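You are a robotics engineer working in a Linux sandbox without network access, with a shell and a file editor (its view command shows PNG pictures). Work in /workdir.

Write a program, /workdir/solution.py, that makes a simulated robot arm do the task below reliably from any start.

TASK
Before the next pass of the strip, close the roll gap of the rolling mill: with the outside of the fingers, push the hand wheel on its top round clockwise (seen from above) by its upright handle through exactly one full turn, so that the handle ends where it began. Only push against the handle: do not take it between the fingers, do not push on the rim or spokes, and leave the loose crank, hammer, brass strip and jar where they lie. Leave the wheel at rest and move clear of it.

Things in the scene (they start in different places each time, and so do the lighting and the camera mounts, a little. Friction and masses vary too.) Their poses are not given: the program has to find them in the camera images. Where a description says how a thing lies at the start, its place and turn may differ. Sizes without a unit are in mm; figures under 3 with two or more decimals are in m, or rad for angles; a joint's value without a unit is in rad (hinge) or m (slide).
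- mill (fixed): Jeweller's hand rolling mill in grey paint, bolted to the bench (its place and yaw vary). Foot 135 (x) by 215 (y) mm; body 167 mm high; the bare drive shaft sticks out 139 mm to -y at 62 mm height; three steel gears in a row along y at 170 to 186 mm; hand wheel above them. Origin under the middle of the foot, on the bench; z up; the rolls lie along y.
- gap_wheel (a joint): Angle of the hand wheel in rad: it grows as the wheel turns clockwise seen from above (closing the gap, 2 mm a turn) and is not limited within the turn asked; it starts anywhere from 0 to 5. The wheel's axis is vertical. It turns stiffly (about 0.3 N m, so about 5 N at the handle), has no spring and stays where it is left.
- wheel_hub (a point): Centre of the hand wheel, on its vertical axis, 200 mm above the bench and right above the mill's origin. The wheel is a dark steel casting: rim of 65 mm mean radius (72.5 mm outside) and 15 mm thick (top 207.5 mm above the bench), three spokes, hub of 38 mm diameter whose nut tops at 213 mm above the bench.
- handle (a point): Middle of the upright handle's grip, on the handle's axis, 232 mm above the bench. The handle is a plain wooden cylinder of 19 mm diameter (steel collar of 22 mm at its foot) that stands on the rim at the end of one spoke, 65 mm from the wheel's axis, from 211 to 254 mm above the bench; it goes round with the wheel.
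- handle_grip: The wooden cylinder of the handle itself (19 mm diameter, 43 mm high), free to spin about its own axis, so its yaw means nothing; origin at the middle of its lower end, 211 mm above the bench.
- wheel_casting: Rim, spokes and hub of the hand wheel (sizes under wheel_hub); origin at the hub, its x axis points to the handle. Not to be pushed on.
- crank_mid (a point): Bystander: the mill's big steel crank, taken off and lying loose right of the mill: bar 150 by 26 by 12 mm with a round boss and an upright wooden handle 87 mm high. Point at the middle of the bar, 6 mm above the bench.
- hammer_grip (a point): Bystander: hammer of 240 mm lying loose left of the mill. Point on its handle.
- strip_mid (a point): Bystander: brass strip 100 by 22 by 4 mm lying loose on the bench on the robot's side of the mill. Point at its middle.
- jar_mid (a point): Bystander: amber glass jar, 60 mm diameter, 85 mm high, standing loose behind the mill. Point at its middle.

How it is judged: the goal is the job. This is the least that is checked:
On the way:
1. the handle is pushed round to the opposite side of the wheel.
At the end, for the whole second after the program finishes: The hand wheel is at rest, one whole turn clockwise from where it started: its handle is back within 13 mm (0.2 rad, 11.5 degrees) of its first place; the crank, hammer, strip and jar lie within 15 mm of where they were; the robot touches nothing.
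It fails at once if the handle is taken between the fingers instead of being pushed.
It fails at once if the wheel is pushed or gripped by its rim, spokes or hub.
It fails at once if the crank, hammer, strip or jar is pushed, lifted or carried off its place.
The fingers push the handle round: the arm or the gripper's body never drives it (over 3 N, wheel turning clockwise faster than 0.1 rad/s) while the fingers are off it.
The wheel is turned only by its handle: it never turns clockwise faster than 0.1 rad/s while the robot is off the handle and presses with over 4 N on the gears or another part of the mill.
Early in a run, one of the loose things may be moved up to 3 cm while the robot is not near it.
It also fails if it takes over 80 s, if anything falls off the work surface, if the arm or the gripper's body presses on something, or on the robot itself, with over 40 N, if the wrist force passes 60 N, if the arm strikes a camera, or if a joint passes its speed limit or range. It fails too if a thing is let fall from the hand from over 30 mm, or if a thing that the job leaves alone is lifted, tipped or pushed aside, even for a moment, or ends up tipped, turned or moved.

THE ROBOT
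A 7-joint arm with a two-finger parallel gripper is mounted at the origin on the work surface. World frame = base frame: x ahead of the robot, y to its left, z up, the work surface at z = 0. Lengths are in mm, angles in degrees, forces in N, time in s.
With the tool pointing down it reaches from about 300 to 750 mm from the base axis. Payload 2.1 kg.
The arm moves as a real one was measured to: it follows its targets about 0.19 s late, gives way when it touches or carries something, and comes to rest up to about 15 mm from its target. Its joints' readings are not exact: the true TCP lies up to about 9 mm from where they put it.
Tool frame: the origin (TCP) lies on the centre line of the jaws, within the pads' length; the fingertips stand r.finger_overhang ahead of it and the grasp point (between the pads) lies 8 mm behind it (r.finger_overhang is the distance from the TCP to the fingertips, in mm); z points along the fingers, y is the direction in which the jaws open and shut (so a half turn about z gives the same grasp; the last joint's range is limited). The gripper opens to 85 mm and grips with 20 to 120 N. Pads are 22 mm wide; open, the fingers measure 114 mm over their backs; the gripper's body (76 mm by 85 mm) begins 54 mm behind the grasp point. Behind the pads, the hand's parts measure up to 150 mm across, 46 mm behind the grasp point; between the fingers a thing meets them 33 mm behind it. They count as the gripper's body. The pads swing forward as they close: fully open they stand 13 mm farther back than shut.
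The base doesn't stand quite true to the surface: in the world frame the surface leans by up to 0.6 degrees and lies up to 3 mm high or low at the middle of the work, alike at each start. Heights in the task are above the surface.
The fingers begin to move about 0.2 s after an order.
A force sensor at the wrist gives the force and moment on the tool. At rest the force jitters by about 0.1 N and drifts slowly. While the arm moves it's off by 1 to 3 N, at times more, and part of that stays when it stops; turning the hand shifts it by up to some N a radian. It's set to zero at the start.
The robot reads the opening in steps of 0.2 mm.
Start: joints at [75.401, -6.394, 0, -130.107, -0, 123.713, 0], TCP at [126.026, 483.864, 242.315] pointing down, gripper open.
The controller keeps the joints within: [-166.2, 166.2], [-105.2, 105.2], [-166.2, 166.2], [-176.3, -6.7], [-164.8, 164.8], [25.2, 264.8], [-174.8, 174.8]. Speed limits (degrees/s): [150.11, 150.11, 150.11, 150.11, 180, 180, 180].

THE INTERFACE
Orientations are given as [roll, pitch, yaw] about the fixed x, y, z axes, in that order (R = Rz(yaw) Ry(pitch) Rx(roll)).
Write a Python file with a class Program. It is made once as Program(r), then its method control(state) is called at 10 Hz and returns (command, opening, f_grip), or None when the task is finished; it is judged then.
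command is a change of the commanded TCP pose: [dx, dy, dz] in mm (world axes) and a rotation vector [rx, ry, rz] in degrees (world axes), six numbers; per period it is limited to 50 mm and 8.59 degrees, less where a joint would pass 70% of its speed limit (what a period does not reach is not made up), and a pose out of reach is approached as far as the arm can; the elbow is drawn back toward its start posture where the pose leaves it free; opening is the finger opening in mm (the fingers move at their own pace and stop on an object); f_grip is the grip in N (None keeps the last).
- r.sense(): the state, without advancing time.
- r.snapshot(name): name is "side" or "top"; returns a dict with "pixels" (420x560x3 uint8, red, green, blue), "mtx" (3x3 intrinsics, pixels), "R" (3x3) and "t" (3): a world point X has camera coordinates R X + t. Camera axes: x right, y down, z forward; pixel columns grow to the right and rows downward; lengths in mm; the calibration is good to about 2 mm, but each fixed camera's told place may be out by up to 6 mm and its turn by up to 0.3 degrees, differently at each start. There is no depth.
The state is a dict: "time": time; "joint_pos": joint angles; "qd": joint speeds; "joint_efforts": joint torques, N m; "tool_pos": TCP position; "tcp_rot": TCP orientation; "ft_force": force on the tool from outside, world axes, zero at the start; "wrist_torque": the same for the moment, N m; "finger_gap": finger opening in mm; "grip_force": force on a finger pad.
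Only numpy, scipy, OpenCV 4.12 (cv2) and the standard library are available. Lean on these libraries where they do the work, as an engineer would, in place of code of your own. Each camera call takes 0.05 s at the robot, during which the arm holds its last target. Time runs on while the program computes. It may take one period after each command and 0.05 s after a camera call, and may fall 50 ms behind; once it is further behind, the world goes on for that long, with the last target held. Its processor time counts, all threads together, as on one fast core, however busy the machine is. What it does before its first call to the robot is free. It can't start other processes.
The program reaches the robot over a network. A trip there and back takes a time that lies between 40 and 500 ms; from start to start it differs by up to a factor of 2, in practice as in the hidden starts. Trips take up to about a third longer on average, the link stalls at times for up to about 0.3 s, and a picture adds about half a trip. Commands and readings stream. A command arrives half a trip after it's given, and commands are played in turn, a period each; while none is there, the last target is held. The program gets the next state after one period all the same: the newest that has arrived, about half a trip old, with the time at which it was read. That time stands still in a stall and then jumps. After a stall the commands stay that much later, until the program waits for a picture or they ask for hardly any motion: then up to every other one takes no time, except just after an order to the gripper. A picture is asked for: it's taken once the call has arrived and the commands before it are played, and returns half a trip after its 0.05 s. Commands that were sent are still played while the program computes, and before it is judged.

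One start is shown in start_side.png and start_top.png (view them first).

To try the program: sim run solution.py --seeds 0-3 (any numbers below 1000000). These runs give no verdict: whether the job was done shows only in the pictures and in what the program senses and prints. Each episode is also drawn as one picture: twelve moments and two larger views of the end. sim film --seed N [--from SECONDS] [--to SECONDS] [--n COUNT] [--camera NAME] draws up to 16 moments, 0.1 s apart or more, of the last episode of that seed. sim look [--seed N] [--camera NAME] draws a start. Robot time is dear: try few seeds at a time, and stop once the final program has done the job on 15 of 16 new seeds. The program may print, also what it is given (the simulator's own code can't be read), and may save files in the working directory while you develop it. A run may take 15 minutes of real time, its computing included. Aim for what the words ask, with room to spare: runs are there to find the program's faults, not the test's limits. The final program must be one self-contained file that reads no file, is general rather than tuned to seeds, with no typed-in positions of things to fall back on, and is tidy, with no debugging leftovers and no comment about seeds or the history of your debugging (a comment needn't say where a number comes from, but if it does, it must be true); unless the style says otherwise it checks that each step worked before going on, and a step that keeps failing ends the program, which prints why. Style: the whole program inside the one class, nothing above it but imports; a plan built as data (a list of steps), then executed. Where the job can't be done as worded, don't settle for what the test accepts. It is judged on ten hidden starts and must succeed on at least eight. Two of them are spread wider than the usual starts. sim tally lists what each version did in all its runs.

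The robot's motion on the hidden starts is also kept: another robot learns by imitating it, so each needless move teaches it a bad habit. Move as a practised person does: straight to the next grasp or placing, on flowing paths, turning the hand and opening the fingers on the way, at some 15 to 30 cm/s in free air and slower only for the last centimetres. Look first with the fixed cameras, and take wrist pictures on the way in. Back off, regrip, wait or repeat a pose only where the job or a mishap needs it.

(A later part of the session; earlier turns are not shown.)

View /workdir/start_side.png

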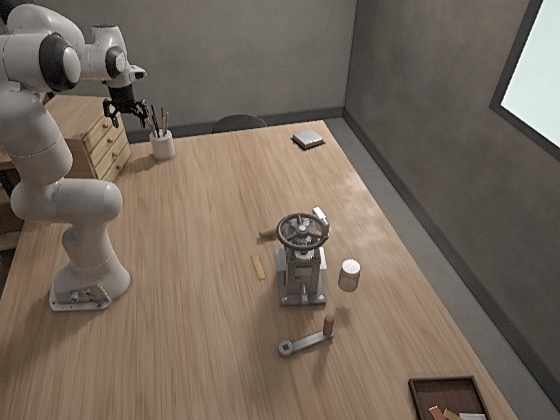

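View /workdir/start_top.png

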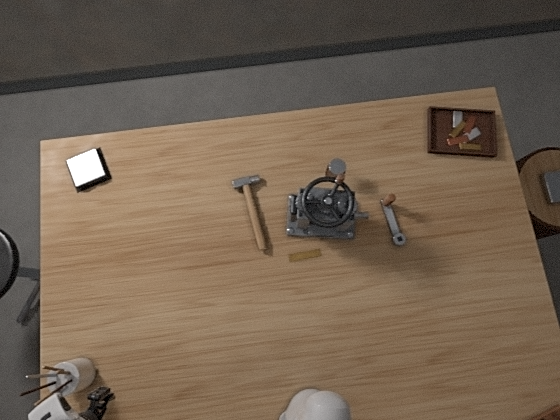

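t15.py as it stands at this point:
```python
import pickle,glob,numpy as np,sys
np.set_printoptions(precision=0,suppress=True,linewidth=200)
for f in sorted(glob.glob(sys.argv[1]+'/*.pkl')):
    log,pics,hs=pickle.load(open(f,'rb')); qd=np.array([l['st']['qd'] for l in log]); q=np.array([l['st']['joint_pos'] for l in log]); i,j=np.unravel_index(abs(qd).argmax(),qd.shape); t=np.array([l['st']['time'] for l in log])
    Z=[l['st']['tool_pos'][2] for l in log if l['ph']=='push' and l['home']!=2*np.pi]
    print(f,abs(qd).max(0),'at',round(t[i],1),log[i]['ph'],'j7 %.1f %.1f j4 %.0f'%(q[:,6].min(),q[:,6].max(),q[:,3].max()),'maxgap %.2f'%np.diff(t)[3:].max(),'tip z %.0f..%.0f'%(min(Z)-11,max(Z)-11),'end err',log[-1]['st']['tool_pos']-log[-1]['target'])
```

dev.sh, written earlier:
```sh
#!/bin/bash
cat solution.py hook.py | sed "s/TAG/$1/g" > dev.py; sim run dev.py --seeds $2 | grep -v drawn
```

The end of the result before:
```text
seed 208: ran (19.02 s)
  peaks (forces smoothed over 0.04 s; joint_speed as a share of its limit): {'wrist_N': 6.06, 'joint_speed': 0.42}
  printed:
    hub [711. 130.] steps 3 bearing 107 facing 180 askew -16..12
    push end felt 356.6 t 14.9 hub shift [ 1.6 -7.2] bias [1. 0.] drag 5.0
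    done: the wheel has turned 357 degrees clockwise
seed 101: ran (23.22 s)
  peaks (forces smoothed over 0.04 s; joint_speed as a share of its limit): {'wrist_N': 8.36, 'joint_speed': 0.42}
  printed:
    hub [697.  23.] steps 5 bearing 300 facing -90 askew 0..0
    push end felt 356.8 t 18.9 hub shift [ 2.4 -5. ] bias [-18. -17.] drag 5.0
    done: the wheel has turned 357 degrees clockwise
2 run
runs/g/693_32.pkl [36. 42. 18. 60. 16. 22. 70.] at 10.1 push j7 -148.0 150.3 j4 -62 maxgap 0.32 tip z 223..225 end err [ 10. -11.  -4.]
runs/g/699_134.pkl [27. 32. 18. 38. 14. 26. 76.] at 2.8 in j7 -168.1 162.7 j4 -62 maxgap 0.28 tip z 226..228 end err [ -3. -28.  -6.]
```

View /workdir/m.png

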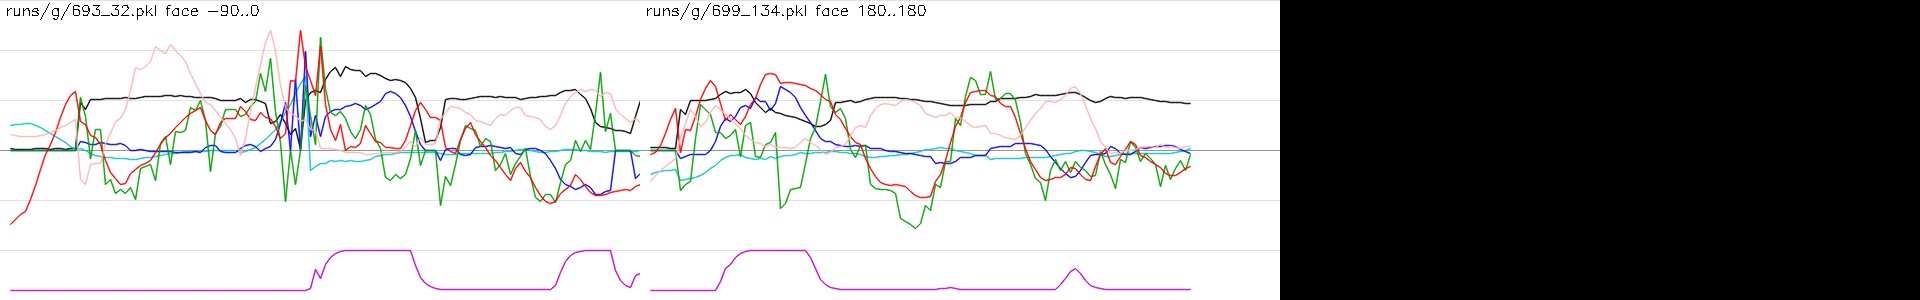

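```bash
cd /workdir && cat > t24.py <<'E'
import pickle,numpy as np,glob
from scipy.spatial.transform import Rotation as Ro
np.set_printoptions(precision=1,suppress=True,linewidth=200)
for f in ('runs/g/693_32.pkl','runs/g/699_134.pkl','runs/f/695_-116.pkl'):
  log=pickle.load(open(f,'rb'))[0];print(f)
  for l in log[::2]:
    st=l['st'];R=Ro.from_euler('xyz',st['tcp_rot'],degrees=True).as_matrix(); y=np.radians(st['tcp_rot'][2]-75.4); B=np.array([1-np.cos(y),np.sin(y)]); M=1000*R.T@st['wrist_torque']
    push=(np.array([-M[1],M[0]])-65*B[::-1])/255
    if np.linalg.norm(push)<1.5 and (l['ph']!='in' or st['time']>1.5): print('%.1f %s tilt %.1f swing %.0f'%(st['time'],l['ph'],np.degrees(np.arccos(-R[2,2])),np.degrees(y)),(R[:2,:2]@push*255),'Mz %.0f'%M[2],'model %.0f'%(l['bias']@B),l['bias'],st['ft_force'])
E
python3 t24.py
```

```text
runs/g/693_32.pkl
1.7 in tilt 0.4 swing 7 [7.6 8. ] Mz -16 model -1 [ -0.4 -10.3] [ 0.6 -1.   1.8]
1.9 in tilt 0.5 swing 10 [-22.6  23.4] Mz -12 model -3 [ -0.8 -15.4] [-0.3  0.   0.6]
2.0 in tilt 0.7 swing 14 [-17.   32.4] Mz -17 model -6 [ -1.9 -24.4] [-1.4  0.  -1.2]
2.3 in tilt 1.0 swing 19 [-15.2  28.5] Mz -8 model -9 [ -2.3 -27.3] [-1.7 -0.1  0.3]
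2.5 in tilt 1.6 swing 23 [-7.8 57.8] Mz -13 model -11 [ -2.6 -28.4] [ 0.1 -1.3  0.2]
2.6 in tilt 1.5 swing 28 [-0.2 41.4] Mz -13 model -15 [ -3.2 -30.3] [-0.1 -1.8  0.4]
2.9 in tilt 1.3 swing 34 [ 3.  43.1] Mz -26 model -20 [ -5.7 -35.2] [-0.8 -0.5  0.1]
3.1 in tilt 1.3 swing 39 [ 1.9 32.6] Mz -24 model -23 [ -5.6 -35.1] [-1.2 -0.5  0.6]
3.2 in tilt 1.2 swing 43 [ 0.5 17. ] Mz -29 model -26 [ -6.1 -35.4] [-1.  -1.5  0.8]
3.5 in tilt 1.1 swing 48 [8.9 8.2] Mz -26 model -26 [ -3.2 -33.6] [ 1.8 -1.8 -1. ]
3.6 in tilt 1.0 swing 52 [-1.9 34.9] Mz -24 model -26 [ -0.9 -32.7] [-0.8 -0.3  0.5]
3.9 in tilt 0.9 swing 57 [-4.7 15. ] Mz -34 model -28 [ -1.5 -32.7] [0.2 0.1 1.3]
4.0 in tilt 1.9 swing 59 [-90.5   2.1] Mz -22 model -26 [  2.9 -32.3] [-1.2  0.5  0.4]
4.3 in tilt 3.2 swing 63 [ 3.  42.1] Mz -31 model -28 [  1.7 -32.3] [ 0.1 -0.8 -0.5]
4.5 in tilt 2.8 swing 65 [27.8 17.7] Mz -30 model -28 [  2.5 -32.3] [-0.3 -0.4 -0.8]
4.6 push tilt 2.0 swing 67 [19.  -3.2] Mz -18 model -27 [  5.1 -32.7] [-0.5 -0.5  0.5]
4.9 push tilt 1.1 swing 68 [-12.7  19.2] Mz -22 model -27 [  5.2 -32.7] [-0.7 -0.7  0.2]
5.1 push tilt 0.9 swing 67 [-4.5 29.2] Mz -24 model -27 [  4.6 -32.6] [ 0.1 -0.5 -0. ]
5.3 push tilt 0.8 swing 62 [ 4.9 26. ] Mz -18 model -26 [  5.7 -32.5] [-0.1 -0.7 -0.3]
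5.5 push tilt 0.7 swing 57 [-18.9  25.7] Mz -30 model -24 [  6.1 -32.4] [-0.3 -0.9 -0.5]
5.7 push tilt 0.6 swing 51 [-11.7  19.1] Mz -20 model -23 [  5.9 -32.1] [-0.3  0.2 -0.1]
5.9 push tilt 0.3 swing 45 [-19.5  26.2] Mz -21 model -21 [  5.8 -32. ] [ 0.3 -0.2 -0.3]
12.8 push tilt 1.5 swing -62 [199.6  19.4] Mz -11 model 11 [-13.5 -20.1] [-0.4  0.1 -0.3]
13.1 push tilt 1.5 swing -62 [239.2  69.9] Mz -13 model 11 [-13.5 -20.1] [-0.7 -0.  -0.7]
19.4 out tilt 0.8 swing -229 [-126.2   -8.5] Mz -60 model -43 [-18.3 -17.3] [ 0.3 -1.2 -0.3]
19.7 out tilt 1.8 swing -229 [ 43.2 -20.5] Mz -45 model -43 [-18.3 -17.3] [-0.7 -0.  -0.7]
19.9 out tilt 3.7 swing -227 [24.6  4. ] Mz -51 model -43 [-18.3 -17.3] [-0.3 -1.8 -0.7]
20.1 out tilt 3.8 swing -224 [45.1 74.5] Mz -45 model -43 [-18.3 -17.3] [ 0.7 -1.5 -0. ]
20.3 out tilt 2.2 swing -220 [ 31.6 -17.3] Mz -56 model -43 [-18.3 -17.3] [-0.8 -0.9  0.1]
20.5 out tilt 1.2 swing -215 [-30.1 -50.4] Mz -38 model -43 [-18.3 -17.3] [ 0.6  0.2 -1.2]
20.6 out tilt 1.2 swing -212 [ -8.7 -49.7] Mz -45 model -43 [-18.3 -17.3] [-0.   0.8  0.4]
20.9 out tilt 1.5 swing -209 [-23.3 -50.4] Mz -46 model -43 [-18.3 -17.3] [-0.5 -0.2 -0.8]
21.1 out tilt 1.6 swing -206 [-26.1 -61.6] Mz -41 model -42 [-18.3 -17.3] [-0.9 -1.7 -0.6]
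21.3 out tilt 1.6 swing -204 [-37.5 -69. ] Mz -37 model -42 [-18.3 -17.3] [-0.4 -0.8 -0.3]
runs/g/699_134.pkl
1.5 in tilt 0.5 swing 8 [ 32.4 -14.7] Mz -7 model -1 [-0.2 -4.5] [ 0.3  0.2 -0.1]
1.7 in tilt 0.7 swing 14 [ 2.3 10.5] Mz -6 model -1 [-0.2 -3.6] [-0.6  1.8 -0.5]
1.9 in tilt 0.8 swing 21 [-13.6  30.3] Mz -1 model -1 [-0.1 -3. ] [2.1 0.4 0.3]
2.1 in tilt 1.0 swing 29 [-37.1  29.7] Mz 4 model -1 [ 0.4 -1.9] [-0.1 -1.5 -0.8]
2.3 in tilt 1.5 swing 37 [-6.8 46. ] Mz 4 model -0 [ 1.2 -0.5] [0.2 0.6 0.5]
2.5 in tilt 1.5 swing 46 [-6.3 42. ] Mz 3 model 0 [ 1.6 -0.3] [-0.1  1.5 -0.9]
2.7 in tilt 1.2 swing 55 [-9.6 27.2] Mz 3 model 0 [ 1.6 -0.5] [-0.2 -0.9  0.2]
2.9 in tilt 1.2 swing 64 [6.6 7. ] Mz 0 model 0 [ 1.6 -0.5] [ 0.6 -1.4  0.6]
3.1 in tilt 1.1 swing 72 [ 1.1 36. ] Mz 0 model -1 [ 0.2 -0.7] [ 0.3 -0.  -0.1]
3.3 in tilt 1.0 swing 80 [-28.7  23. ] Mz -15 model -2 [-2.5 -0. ] [1.2 0.3 0.8]
3.5 in tilt 1.0 swing 87 [-42.6  32.6] Mz -6 model -2 [-2.3  0. ] [ 0.7  0.2 -0.6]
3.7 in tilt 0.7 swing 93 [-90.6  20.2] Mz 7 model -2 [-1.5 -0.4] [ 0.2 -1.1  1.3]
3.9 in tilt 1.3 swing 98 [-42.5  -1.6] Mz 2 model -1 [-0.2 -0.9] [ 0.4  1.3 -1.1]
4.1 push tilt 1.3 swing 102 [-68.5 -31.2] Mz 4 model 1 [ 2.9 -2.4] [-0.2  0.1  0.4]
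4.3 push tilt 1.3 swing 103 [-62.3 -18.7] Mz 8 model 2 [ 4.1 -3. ] [ 0.6  0.3 -0.8]
4.5 push tilt 1.3 swing 104 [-37.1  -0.7] Mz 9 model 2 [ 4.5 -3.2] [ 0.4  0.4 -0.1]
15.7 out tilt 1.0 swing -225 [-51.7 -38.8] Mz 8 model 1 [0.8 0.1] [ 0.3  0.6 -0.2]
15.9 out tilt 0.2 swing -223 [-66.8  -5.8] Mz -2 model 1 [0.8 0.1] [ 0.7  0.7 -0.7]
16.1 out tilt 0.4 swing -219 [-4.6 84.8] Mz 1 model 1 [0.8 0.1] [-0.6 -1.6  1.3]
16.3 out tilt 1.1 swing -214 [ 0.7 19.8] Mz 7 model 2 [0.8 0.1] [0.5 2.  1.9]
16.5 out tilt 1.2 swing -209 [ 28.4 -34.8] Mz -5 model 2 [0.8 0.1] [ 0.1  1.1 -0.1]
16.7 out tilt 1.0 swing -205 [  8.1 -44. ] Mz 4 model 2 [0.8 0.1] [1.  0.7 0.4]
16.9 out tilt 1.0 swing -200 [-19.6 -36.2] Mz 2 model 2 [0.8 0.1] [-0.   0.8  0.1]
runs/f/695_-116.pkl
1.6 in tilt 0.3 swing 7 [-4.7 -2.2] Mz -10 model -0 [-0.2 -3.9] [ 0.5 -0.7  0.5]
1.8 in tilt 0.3 swing 10 [-18.4  30.8] Mz 3 model -1 [-0.1 -2.9] [-0.  -1.4  0.4]
2.0 in tilt 0.4 swing 14 [-3.1 19. ] Mz -1 model -0 [ 0.1 -1.2] [-0.7  0.5 -0.5]
2.2 in tilt 0.5 swing 18 [-22.3  17.1] Mz 1 model -1 [-0.3 -4.2] [ 0.3 -0.7 -0.4]
2.4 in tilt 0.7 swing 23 [-4.5 39.4] Mz -1 model -1 [-0.1 -2.9] [-0.9  0.9 -0.5]
2.6 in tilt 1.2 swing 28 [ 2.1 39.5] Mz -0 model -2 [-0.3 -3.9] [ 1.8  0.5 -0.2]
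2.8 in tilt 1.9 swing 33 [10.5 58.9] Mz -2 model -3 [-0.7 -4.9] [-0.8  0.9  0.5]
3.0 in tilt 1.8 swing 38 [14.3 38.5] Mz -6 model -3 [-0.6 -4.5] [-1.1  0.7 -0.2]
3.2 in tilt 1.5 swing 43 [10.6 37.6] Mz -4 model -3 [-0.4 -4.3] [-0.6  0.8 -0.8]
3.4 in tilt 1.5 swing 48 [20.1 38.8] Mz -1 model -4 [-1.  -4.7] [ 0.3 -0.4 -1.2]
3.6 in tilt 1.5 swing 53 [22.9 34.7] Mz -15 model -6 [-4.  -5.7] [0.  0.  1.6]
3.8 in tilt 1.5 swing 57 [24.3 16.9] Mz -3 model -5 [-2.  -5.3] [-0.9  0.4 -0.3]
4.0 in tilt 1.3 swing 61 [12.7 50.1] Mz -2 model -5 [-0.5 -5.1] [-0.5  0.3 -0.3]
4.2 in tilt 0.9 swing 64 [-8.5 35.1] Mz 9 model -3 [ 2.3 -5.3] [-0.5 -1.3 -0.6]
4.4 in tilt 0.8 swing 67 [-51.5  41.6] Mz 3 model -2 [ 4.7 -5.5] [-0.2  0.2 -0.3]
4.6 in tilt 1.1 swing 70 [-28.8  53.6] Mz -5 model -2 [ 5.  -5.5] [-0.5 -0.2 -0.4]
4.8 push tilt 1.2 swing 71 [-56.3  28.1] Mz -9 model -3 [ 3.1 -5.2] [-0.2  0.3  0.3]
5.0 push tilt 1.2 swing 72 [-42.6  24.1] Mz -2 model -2 [ 4.1 -5.4] [ 0.2 -0.3 -0.8]
5.2 push tilt 1.3 swing 71 [-44.4  27.4] Mz -4 model -3 [ 3.3 -5.2] [ 0.6  0.1 -0.8]
5.4 push tilt 1.2 swing 66 [-38.5  30.9] Mz 5 model -2 [ 4.2 -5.2] [-0.3 -0.9 -0.2]
5.6 push tilt 1.2 swing 61 [-32.9  23.9] Mz 6 model -2 [ 4.4 -5. ] [ 1.  -0.4  0.1]
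5.8 push tilt 1.2 swing 56 [-28.4  30.5] Mz 3 model -2 [ 4.2 -4.5] [ 0.2 -0.2  0.5]
6.0 push tilt 1.2 swing 50 [-25.6  36.6] Mz 0 model -2 [ 3.4 -3.6] [-0.3 -0.  -0.1]
10.0 push tilt 0.4 swing -100 [47.4 16.2] Mz 3 model -0 [-1.1 -1. ] [ 0.9 -1.1 -2.2]
10.2 push tilt 0.4 swing -85 [135.1 -36.9] Mz 2 model 0 [-1.1 -1.1] [-0.1 -0.2 -0.7]
10.4 push tilt 0.1 swing -71 [ 47.1 -20. ] Mz 7 model 1 [-0.8 -1.3] [ 0.9 -0.8 -0.8]
15.4 out tilt 0.2 swing -226 [ 10.  -29.4] Mz 0 model -5 [-2.6 -0.6] [-0.1 -0.5 -1.3]
15.6 out tilt 0.4 swing -225 [16.9 55.2] Mz -7 model -5 [-2.6 -0.6] [ 0.3 -0.7 -0.7]
15.8 out tilt 0.7 swing -223 [-8.8 86.7] Mz -2 model -5 [-2.6 -0.6] [ 0.2 -2.1 -0.4]
16.0 out tilt 1.1 swing -221 [ 9.4 24.5] Mz -19 model -5 [-2.6 -0.6] [ 0.2 -1.1  1.3]
16.2 out tilt 1.1 swing -219 [ -6.6 -41. ] Mz -6 model -5 [-2.6 -0.6] [ 0.2  0.  -1.2]
16.4 out tilt 1.0 swing -218 [ -4.4 -34. ] Mz -2 model -5 [-2.6 -0.6] [ 1.2  1.4 -0.8]
16.6 out tilt 1.1 swing -216 [ -6.8 -29.4] Mz -8 model -5 [-2.6 -0.6] [1.1 0.4 0.5]
16.8 out tilt 1.2 swing -215 [-10.2 -22.8] Mz -7 model -5 [-2.6 -0.6] [0.6 1.6 0.3]
17.0 out tilt 1.2 swing -214 [-12.6 -36.3] Mz -10 model -5 [-2.6 -0.6] [-0.6  0.1 -0.6]
```

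```bash
cd /workdir && cat > t25.py <<'E'
import pickle,numpy as np,glob,cv2
from scipy.spatial.transform import Rotation as Ro
np.set_printoptions(precision=1,suppress=True,linewidth=200)
T=[];seen=set();tot={}
for f in sorted(glob.glob('runs/[gfed]/*.pkl'),reverse=True):
  if f[7:] in seen: continue
  seen.add(f[7:])
  log=pickle.load(open(f,'rb'))[0]; D=[]
  yaw=np.unwrap(np.radians([l['st']['tcp_rot'][2] for l in log]))-np.radians(75.4)
  for l,y in zip(log,yaw):
    st=l['st'];R=Ro.from_euler('xyz',st['tcp_rot'],degrees=True).as_matrix(); B=np.array([1-np.cos(y),np.sin(y)]); M=1000*R.T@st['wrist_torque']
    push=(np.array([-M[1],M[0]])-65*B[::-1])/255
    if np.linalg.norm(push)<.6: D.append([st['time'],y,M[2],st['qd'][6]])
  t,y,m,qd=np.array(D).T; one=t*0+1
  out=[]
  for name,X in dict(sc=[1-np.cos(y),np.sin(y)],sc1=[one,1-np.cos(y),np.sin(y)],lin1=[one,y],t1=[one,t],tsc=[t,1-np.cos(y),np.sin(y)],ty=[one,t,y],qd=[one,1-np.cos(y),np.sin(y),np.tanh(qd/5)]).items():
    X=np.array(X).T;b=np.linalg.lstsq(X,m,rcond=None)[0]; s=np.sqrt(np.sum((m-X@b)**2)/(len(m)-X.shape[1])); tot.setdefault(name,[]).append(s); out.append('%s %.1f %s'%(name,s,b if name in('sc1','qd') else ''))
  print(f[5:-4].ljust(11),*out)
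  im=np.full((200,380,3),255,'u1'); cv2.line(im,(0,100),(380,100),(180,180,180))
  for a,b,c in zip(t,y,m): cv2.circle(im,(int(10+a*17),int(100-c*1.5)),2,(0,0,255),-1); cv2.circle(im,(int(10+a*17),int(100-b*20)),1,(255,0,0),-1)
  cv2.putText(im,f[5:-4],(5,15),0,.5,(0,0,0));T.append(im)
print({k:np.mean(v).round(2) for k,v in tot.items()})
while len(T)%5: T.append(T[0]*0)
cv2.imwrite('m.png',np.vstack([np.hstack(T[i:i+5]) for i in range(0,len(T),5)]))
E
python3 t25.py
```

View /workdir/m.png

```text
g/699_134   sc 5.6  sc1 5.5 [-1.9  0.9  1.9] lin1 5.6  t1 5.6  tsc 5.5  ty 5.5  qd 5.5 [0.3 0.9 2.8 3.1]
g/693_32    sc 8.6  sc1 7.2 [ -8.6 -17.1 -10.3] lin1 10.8  t1 8.5  tsc 7.5  ty 8.1  qd 7.1 [ -6.6 -17.7 -11.2   2.6]
f/695_-116  sc 5.7  sc1 5.7 [-0.  -2.6 -1.3] lin1 5.7  t1 5.7  tsc 5.7  ty 5.7  qd 5.6 [ 1.5 -3.7 -1.8  1.6]
f/443_-2    sc 5.9  sc1 5.7 [-3.1 -2.4  2.4] lin1 5.5  t1 5.6  tsc 5.4  ty 5.5  qd 5.5 [-0.1 -2.1  2.1  4. ]
e/710_32    sc 4.5  sc1 4.4 [-2.1 -3.8 10.8] lin1 4.9  t1 5.3  tsc 4.3  ty 4.4  qd 4.4 [-3.3 -3.5 10.2 -1.8]
e/664_-13   sc 6.4  sc1 6.3 [-1.9  8.1 -2.2] lin1 7.3  t1 6.6  tsc 6.0  ty 6.6  qd 6.4 [-1.8  7.9 -2.1  0.2]
e/650_167   sc 5.2  sc1 5.2 [-1.2  3.  -0.6] lin1 5.4  t1 5.2  tsc 5.2  ty 5.3  qd 5.2 [-2.9  3.2 -1.3 -2.5]
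e/634_145   sc 5.4  sc1 5.4 [-0.5 -0.4  2.9] lin1 5.3  t1 5.4  tsc 5.2  ty 5.2  qd 5.4 [ 0.6 -0.5  2.6  1.4]
e/631_227   sc 4.9  sc1 4.9 [ 1.6 12.9 -7.6] lin1 6.8  t1 5.5  tsc 5.0  ty 5.5  qd 4.9 [ 0.8 13.5 -7.5 -1. ]
e/620_-146  sc 5.0  sc1 4.8 [ 2.6 -6.2  2.7] lin1 4.8  t1 4.8  tsc 5.0  ty 4.8  qd 4.8 [ 0.5 -5.9  2.1 -2.8]
e/611_-123  sc 5.1  sc1 5.2 [ 0.4  5.  11.6] lin1 6.3  t1 5.5  tsc 5.1  ty 5.3  qd 5.2 [ 1.3  5.2 11.3  1.2]
e/602_11    sc 5.6  sc1 5.7 [-0.7 -8.7  9.2] lin1 5.3  t1 5.7  tsc 5.4  ty 5.4  qd 5.7 [-1.  -8.7  9.3 -0.4]
e/521_-135  sc 5.6  sc1 5.6 [-1.3 -3.4 -0. ] lin1 5.4  t1 5.5  tsc 5.5  ty 5.4  qd 5.6 [-1.9 -2.8  0.  -0.6]
e/503_26    sc 5.1  sc1 5.1 [ 1.3 -0.5  0.7] lin1 5.0  t1 5.1  tsc 5.1  ty 5.0  qd 5.0 [ 3.  -0.2 -0.3  2.3]
e/486_-55   sc 5.7  sc1 5.7 [ 0.   7.2 -9.8] lin1 6.0  t1 6.2  tsc 5.7  ty 6.1  qd 5.7 [ -1.5   7.3 -10.5  -2.2]
e/448_233   sc 5.9  sc1 5.9 [-0.2 -2.5  2.5] lin1 5.7  t1 5.8  tsc 5.9  ty 5.8  qd 6.0 [-0.3 -2.5  2.5 -0.1]
d/638_184   sc 6.6  sc1 6.5 [-1.9 19.2 -2.7] lin1 11.0  t1 6.6  tsc 6.5  ty 6.0  qd 6.4 [-3.9 21.9 -4.4 -3. ]
d/636_-33   sc 5.8  sc1 5.7 [  1.7 -17.    3. ] lin1 9.3  t1 6.2  tsc 5.8  ty 6.1  qd 5.8 [  1.7 -16.9   3.   -0.1]
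d/634_-62   sc 5.3  sc1 5.3 [  0.8   7.4 -10.5] lin1 5.6  t1 5.6  tsc 5.3  ty 5.6  qd 5.3 [ -0.3  11.9 -14.5  -2.2]
d/613_-115  sc 5.9  sc1 5.9 [-1.2  5.8  2.5] lin1 6.5  t1 6.0  tsc 6.0  ty 5.9  qd 6.0 [-2.1  7.   1.9 -1.3]
d/601_1     sc 6.3  sc1 6.3 [-1.1  3.9  0.9] lin1 6.7  t1 6.5  tsc 6.1  ty 6.2  qd 6.3 [-0.1  0.6  4.2  2. ]
d/519_64    sc 5.7  sc1 5.7 [0.6 7.4 7.6] lin1 8.1  t1 6.9  tsc 5.3  ty 5.4  qd 5.8 [1.  7.  7.6 0.5]
d/512_36    sc 5.2  sc1 5.2 [ 1.7  4.4 -7.4] lin1 5.3  t1 5.4  tsc 5.3  ty 5.3  qd 5.1 [ -0.1   9.8 -13.6  -3.8]
d/467_121   sc 4.9  sc1 4.8 [-2.4  0.8  7. ] lin1 5.6  t1 5.5  tsc 4.7  ty 4.6  qd 4.8 [-2.9  2.   5.5 -0.9]
d/438_69    sc 5.2  sc1 5.1 [  2.   -3.7 -14.1] lin1 8.7  t1 7.7  tsc 5.2  ty 5.5  qd 5.2 [  1.9  -3.4 -14.6  -0.3]
{'sc': np.float64(5.63), 'sc1': np.float64(5.57), 'lin1': np.float64(6.5), 't1': np.float64(5.94), 'tsc': np.float64(5.5), 'ty': np.float64(5.62), 'qd': np.float64(5.54)}
```

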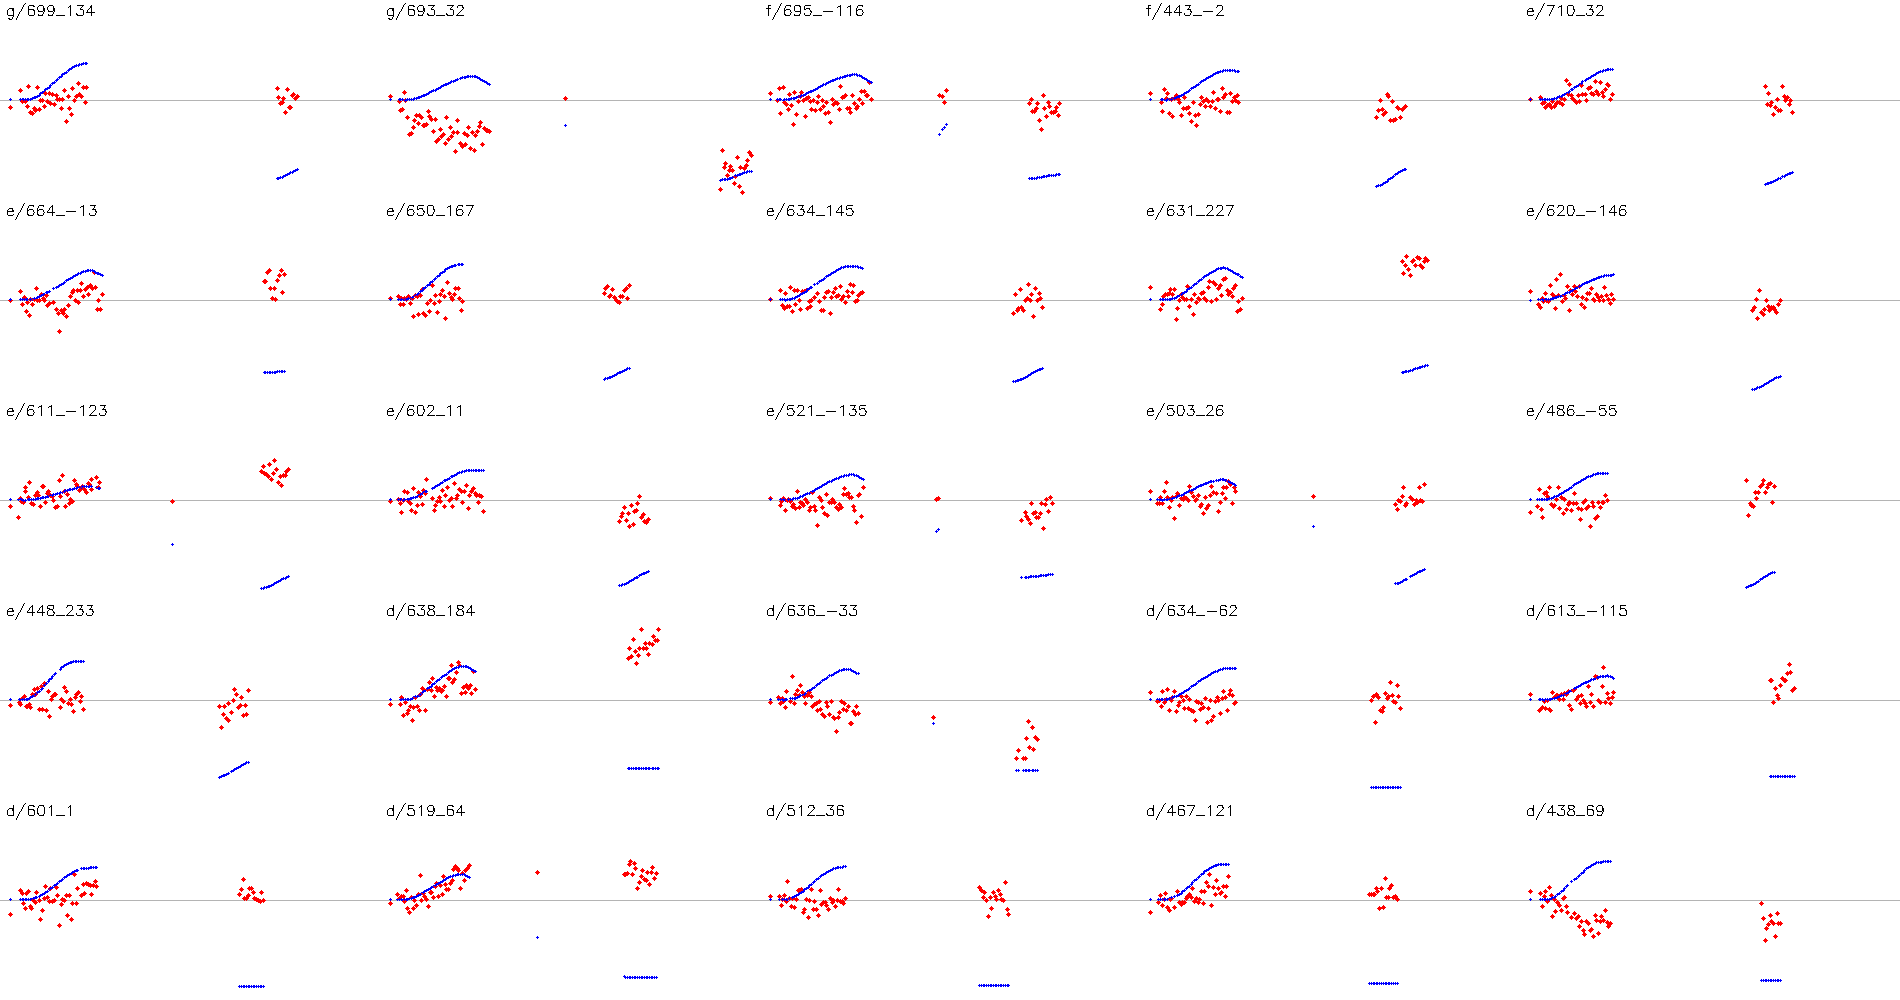

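```bash
cd /workdir && cat solution.py hook.py | sed "s/TAG/rec3/g" > dev.py
cat >> dev.py <<'E'
_B2 = Program
class Program(_B2):
    _n=0
    def _look(s):
        super()._look()
        print('look: t %.1f turned %.0f'%(s.state['time'], np.degrees(s.turned)))
    def _push_target(s, angle, slant, load):
        t=super()._push_target(angle, slant, load)
        if s._n==1:
            t[:2]+=np.interp(np.degrees(angle),[120,150],[0,35])*s._unit(s.first_bearing-angle)
        return t
    def _plan(s):
        s._n+=1
        return super()._plan()
E
sim run dev.py --seeds 9; python3 t15.py runs/rec3;  ./dev.sh h 21-26; python3 t15.py runs/h; python3 truth.py runs/h; python3 an.py runs/h
```

View /workdir/m.png

```text
seed 9: ran (24.37 s)
  peaks (forces smoothed over 0.04 s; joint_speed as a share of its limit): {'wrist_N': 5.9, 'joint_speed': 0.42}
  printed:
    look: t 0.0 turned 0
    hub [706.  23.] steps 3 bearing 184 facing 90 askew -18..10
    push home failed: the fingers have passed the handle
    push end felt 132.1 t 9.0 hub shift [ 2.1 -6.3] bias [-5.  9.] drag 4.9
    look: t 11.2 turned 128
    hub [705.  25.] steps 3 bearing 184 facing 90 askew 0..10
    push end felt 357.6 t 19.9 hub shift [ 3.7 -5.9] bias [-9. 10.] drag 4.9
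    look: t 22.2 turned 364
    done: the wheel has turned 364 degrees clockwise
seed 9 drawn, picture: /workdir/pics/film_76_9.png
1 run
runs/rec3/710_32.pkl [30. 37. 19. 37. 22. 28. 76.] at 13.1 in j7 -169.4 162.8 j4 -57 maxgap 0.78 tip z 223..230 end err [ -3. -18.  -5.]
seed 21: ran (16.59 s)
  peaks (forces smoothed over 0.04 s; joint_speed as a share of its limit): {'wrist_N': 6.03, 'joint_speed': 0.39}
  printed:
    hub [538.  10.] steps 3 bearing 170 facing 90 askew -4..24
    push end felt 357.4 t 12.3 hub shift [ 3.6 -5.5] bias [-2.  7.] drag 5.0
    done: the wheel has turned 361 degrees clockwise
seed 22: ran (17.86 s)
  peaks (forces smoothed over 0.04 s; joint_speed as a share of its limit): {'wrist_N': 5.49, 'joint_speed': 0.38}
  printed:
    hub [ 610. -122.] steps 3 bearing 253 facing 0 askew -14..14
    push end felt 358.5 t 13.4 hub shift [ 1.2 -8. ] bias [-9.  4.] drag 5.2
    done: the wheel has turned 361 degrees clockwise
seed 23: ran (19.2 s)
  peaks (forces smoothed over 0.04 s; joint_speed as a share of its limit): {'wrist_N': 7.18, 'joint_speed': 0.39}
  printed:
    hub [688. -89.] steps 3 bearing 159 facing 90 askew -1..27
    push end felt 356.7 t 15.1 hub shift [ 5.8 -2.8] bias [ 9. 29.] drag 5.1
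    done: the wheel has turned 362 degrees clockwise
seed 24: ran (17.12 s, 0.06 s of it while the program computed)
  peaks (forces smoothed over 0.04 s; joint_speed as a share of its limit): {'wrist_N': 6.23, 'joint_speed': 0.39}
  printed:
    hub [652. -11.] steps 3 bearing 190 facing 90 askew -28..0
    push end felt 357.7 t 13.0 hub shift [ 4.8 -7.1] bias [5. 6.] drag 5.0
    done: the wheel has turned 359 degrees clockwise
seed 25: ran (17.36 s)
  peaks (forces smoothed over 0.04 s; joint_speed as a share of its limit): {'wrist_N': 5.76, 'joint_speed': 0.38}
  printed:
    hub [ 547. -127.] steps 3 bearing 5 facing 270 askew -29..0
    push end felt 356.4 t 13.1 hub shift [  2.6 -11.8] bias [ 1. -3.] drag 5.0
    done: the wheel has turned 362 degrees clockwise
seed 26: ran (17.02 s)
  peaks (forces smoothed over 0.04 s; joint_speed as a share of its limit): {'wrist_N': 6.36, 'joint_speed': 0.38}
  printed:
    hub [ 677. -170.] steps 3 bearing 137 facing 90 askew 0..44
    push end felt 356.1 t 12.8 hub shift [ 5.8 -9.1] bias [-1. -4.] drag 5.1
    done: the wheel has turned 362 degrees clockwise
6 run
runs/h/541_25.pkl [18. 27. 19. 20. 13. 28. 70.] at 3.0 in j7 -159.0 166.4 j4 -109 maxgap 0.12 tip z 232..232 end err [  0. -27.  -5.]
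runs/h/542_-122.pkl [26. 38. 19. 30. 25. 23. 68.] at 3.6 in j7 -170.7 164.3 j4 -101 maxgap 0.23 tip z 228..229 end err [ 17. -14.  -3.]
runs/h/608_-116.pkl [37. 46. 20. 42. 32. 23. 68.] at 3.5 in j7 -171.9 162.4 j4 -87 maxgap 0.33 tip z 225..226 end err [  9. -19.  -4.]
runs/h/648_4.pkl [26. 37. 19. 31. 24. 24. 70.] at 3.4 in j7 -168.6 158.3 j4 -76 maxgap 0.12 tip z 224..227 end err [-3. -9. -5.]
runs/h/672_-162.pkl [32. 45. 20. 36. 33. 25. 68.] at 3.7 in j7 -170.3 162.8 j4 -64 maxgap 0.22 tip z 224..226 end err [ 10. -23.  -6.]
runs/h/689_-81.pkl [30. 41. 19. 36. 28. 25. 69.] at 3.4 in j7 -169.7 163.6 j4 -64 maxgap 0.30 tip z 224..225 end err [ -1. -20.  -5.]
runs/h/541_25.pkl img [0.5 3. ] program 1.0 felt -2.6 home -1.8 | pre-touch radial err 4.2 outward [-1.  -0.1] n 10
runs/h/542_-122.pkl img [2.  1.5] program 2.0 felt -3.6 home 3.2 | pre-touch radial err -6.8 outward [0.9 0.5] n 11
runs/h/608_-116.pkl img [1. 1.] program 1.0 felt -1.5 home 4.0 | pre-touch radial err 0.4 outward [ 0.3 -1. ] n 14
runs/h/648_4.pkl img [-0.5  1. ] program -1.0 felt -2.3 home -5.8 | pre-touch radial err -1.3 outward [-0.7 -0.7] n 5
runs/h/672_-162.pkl img [1.5 1.5] program 2.0 felt -3.9 home -5.2 | pre-touch radial err 4.1 outward [-1.   0.1] n 7
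runs/h/689_-81.pkl img [1.  1.5] program 2.0 felt -3.3 home -2.9 | pre-touch radial err -0.9 outward [-1.  -0.1] n 9
```

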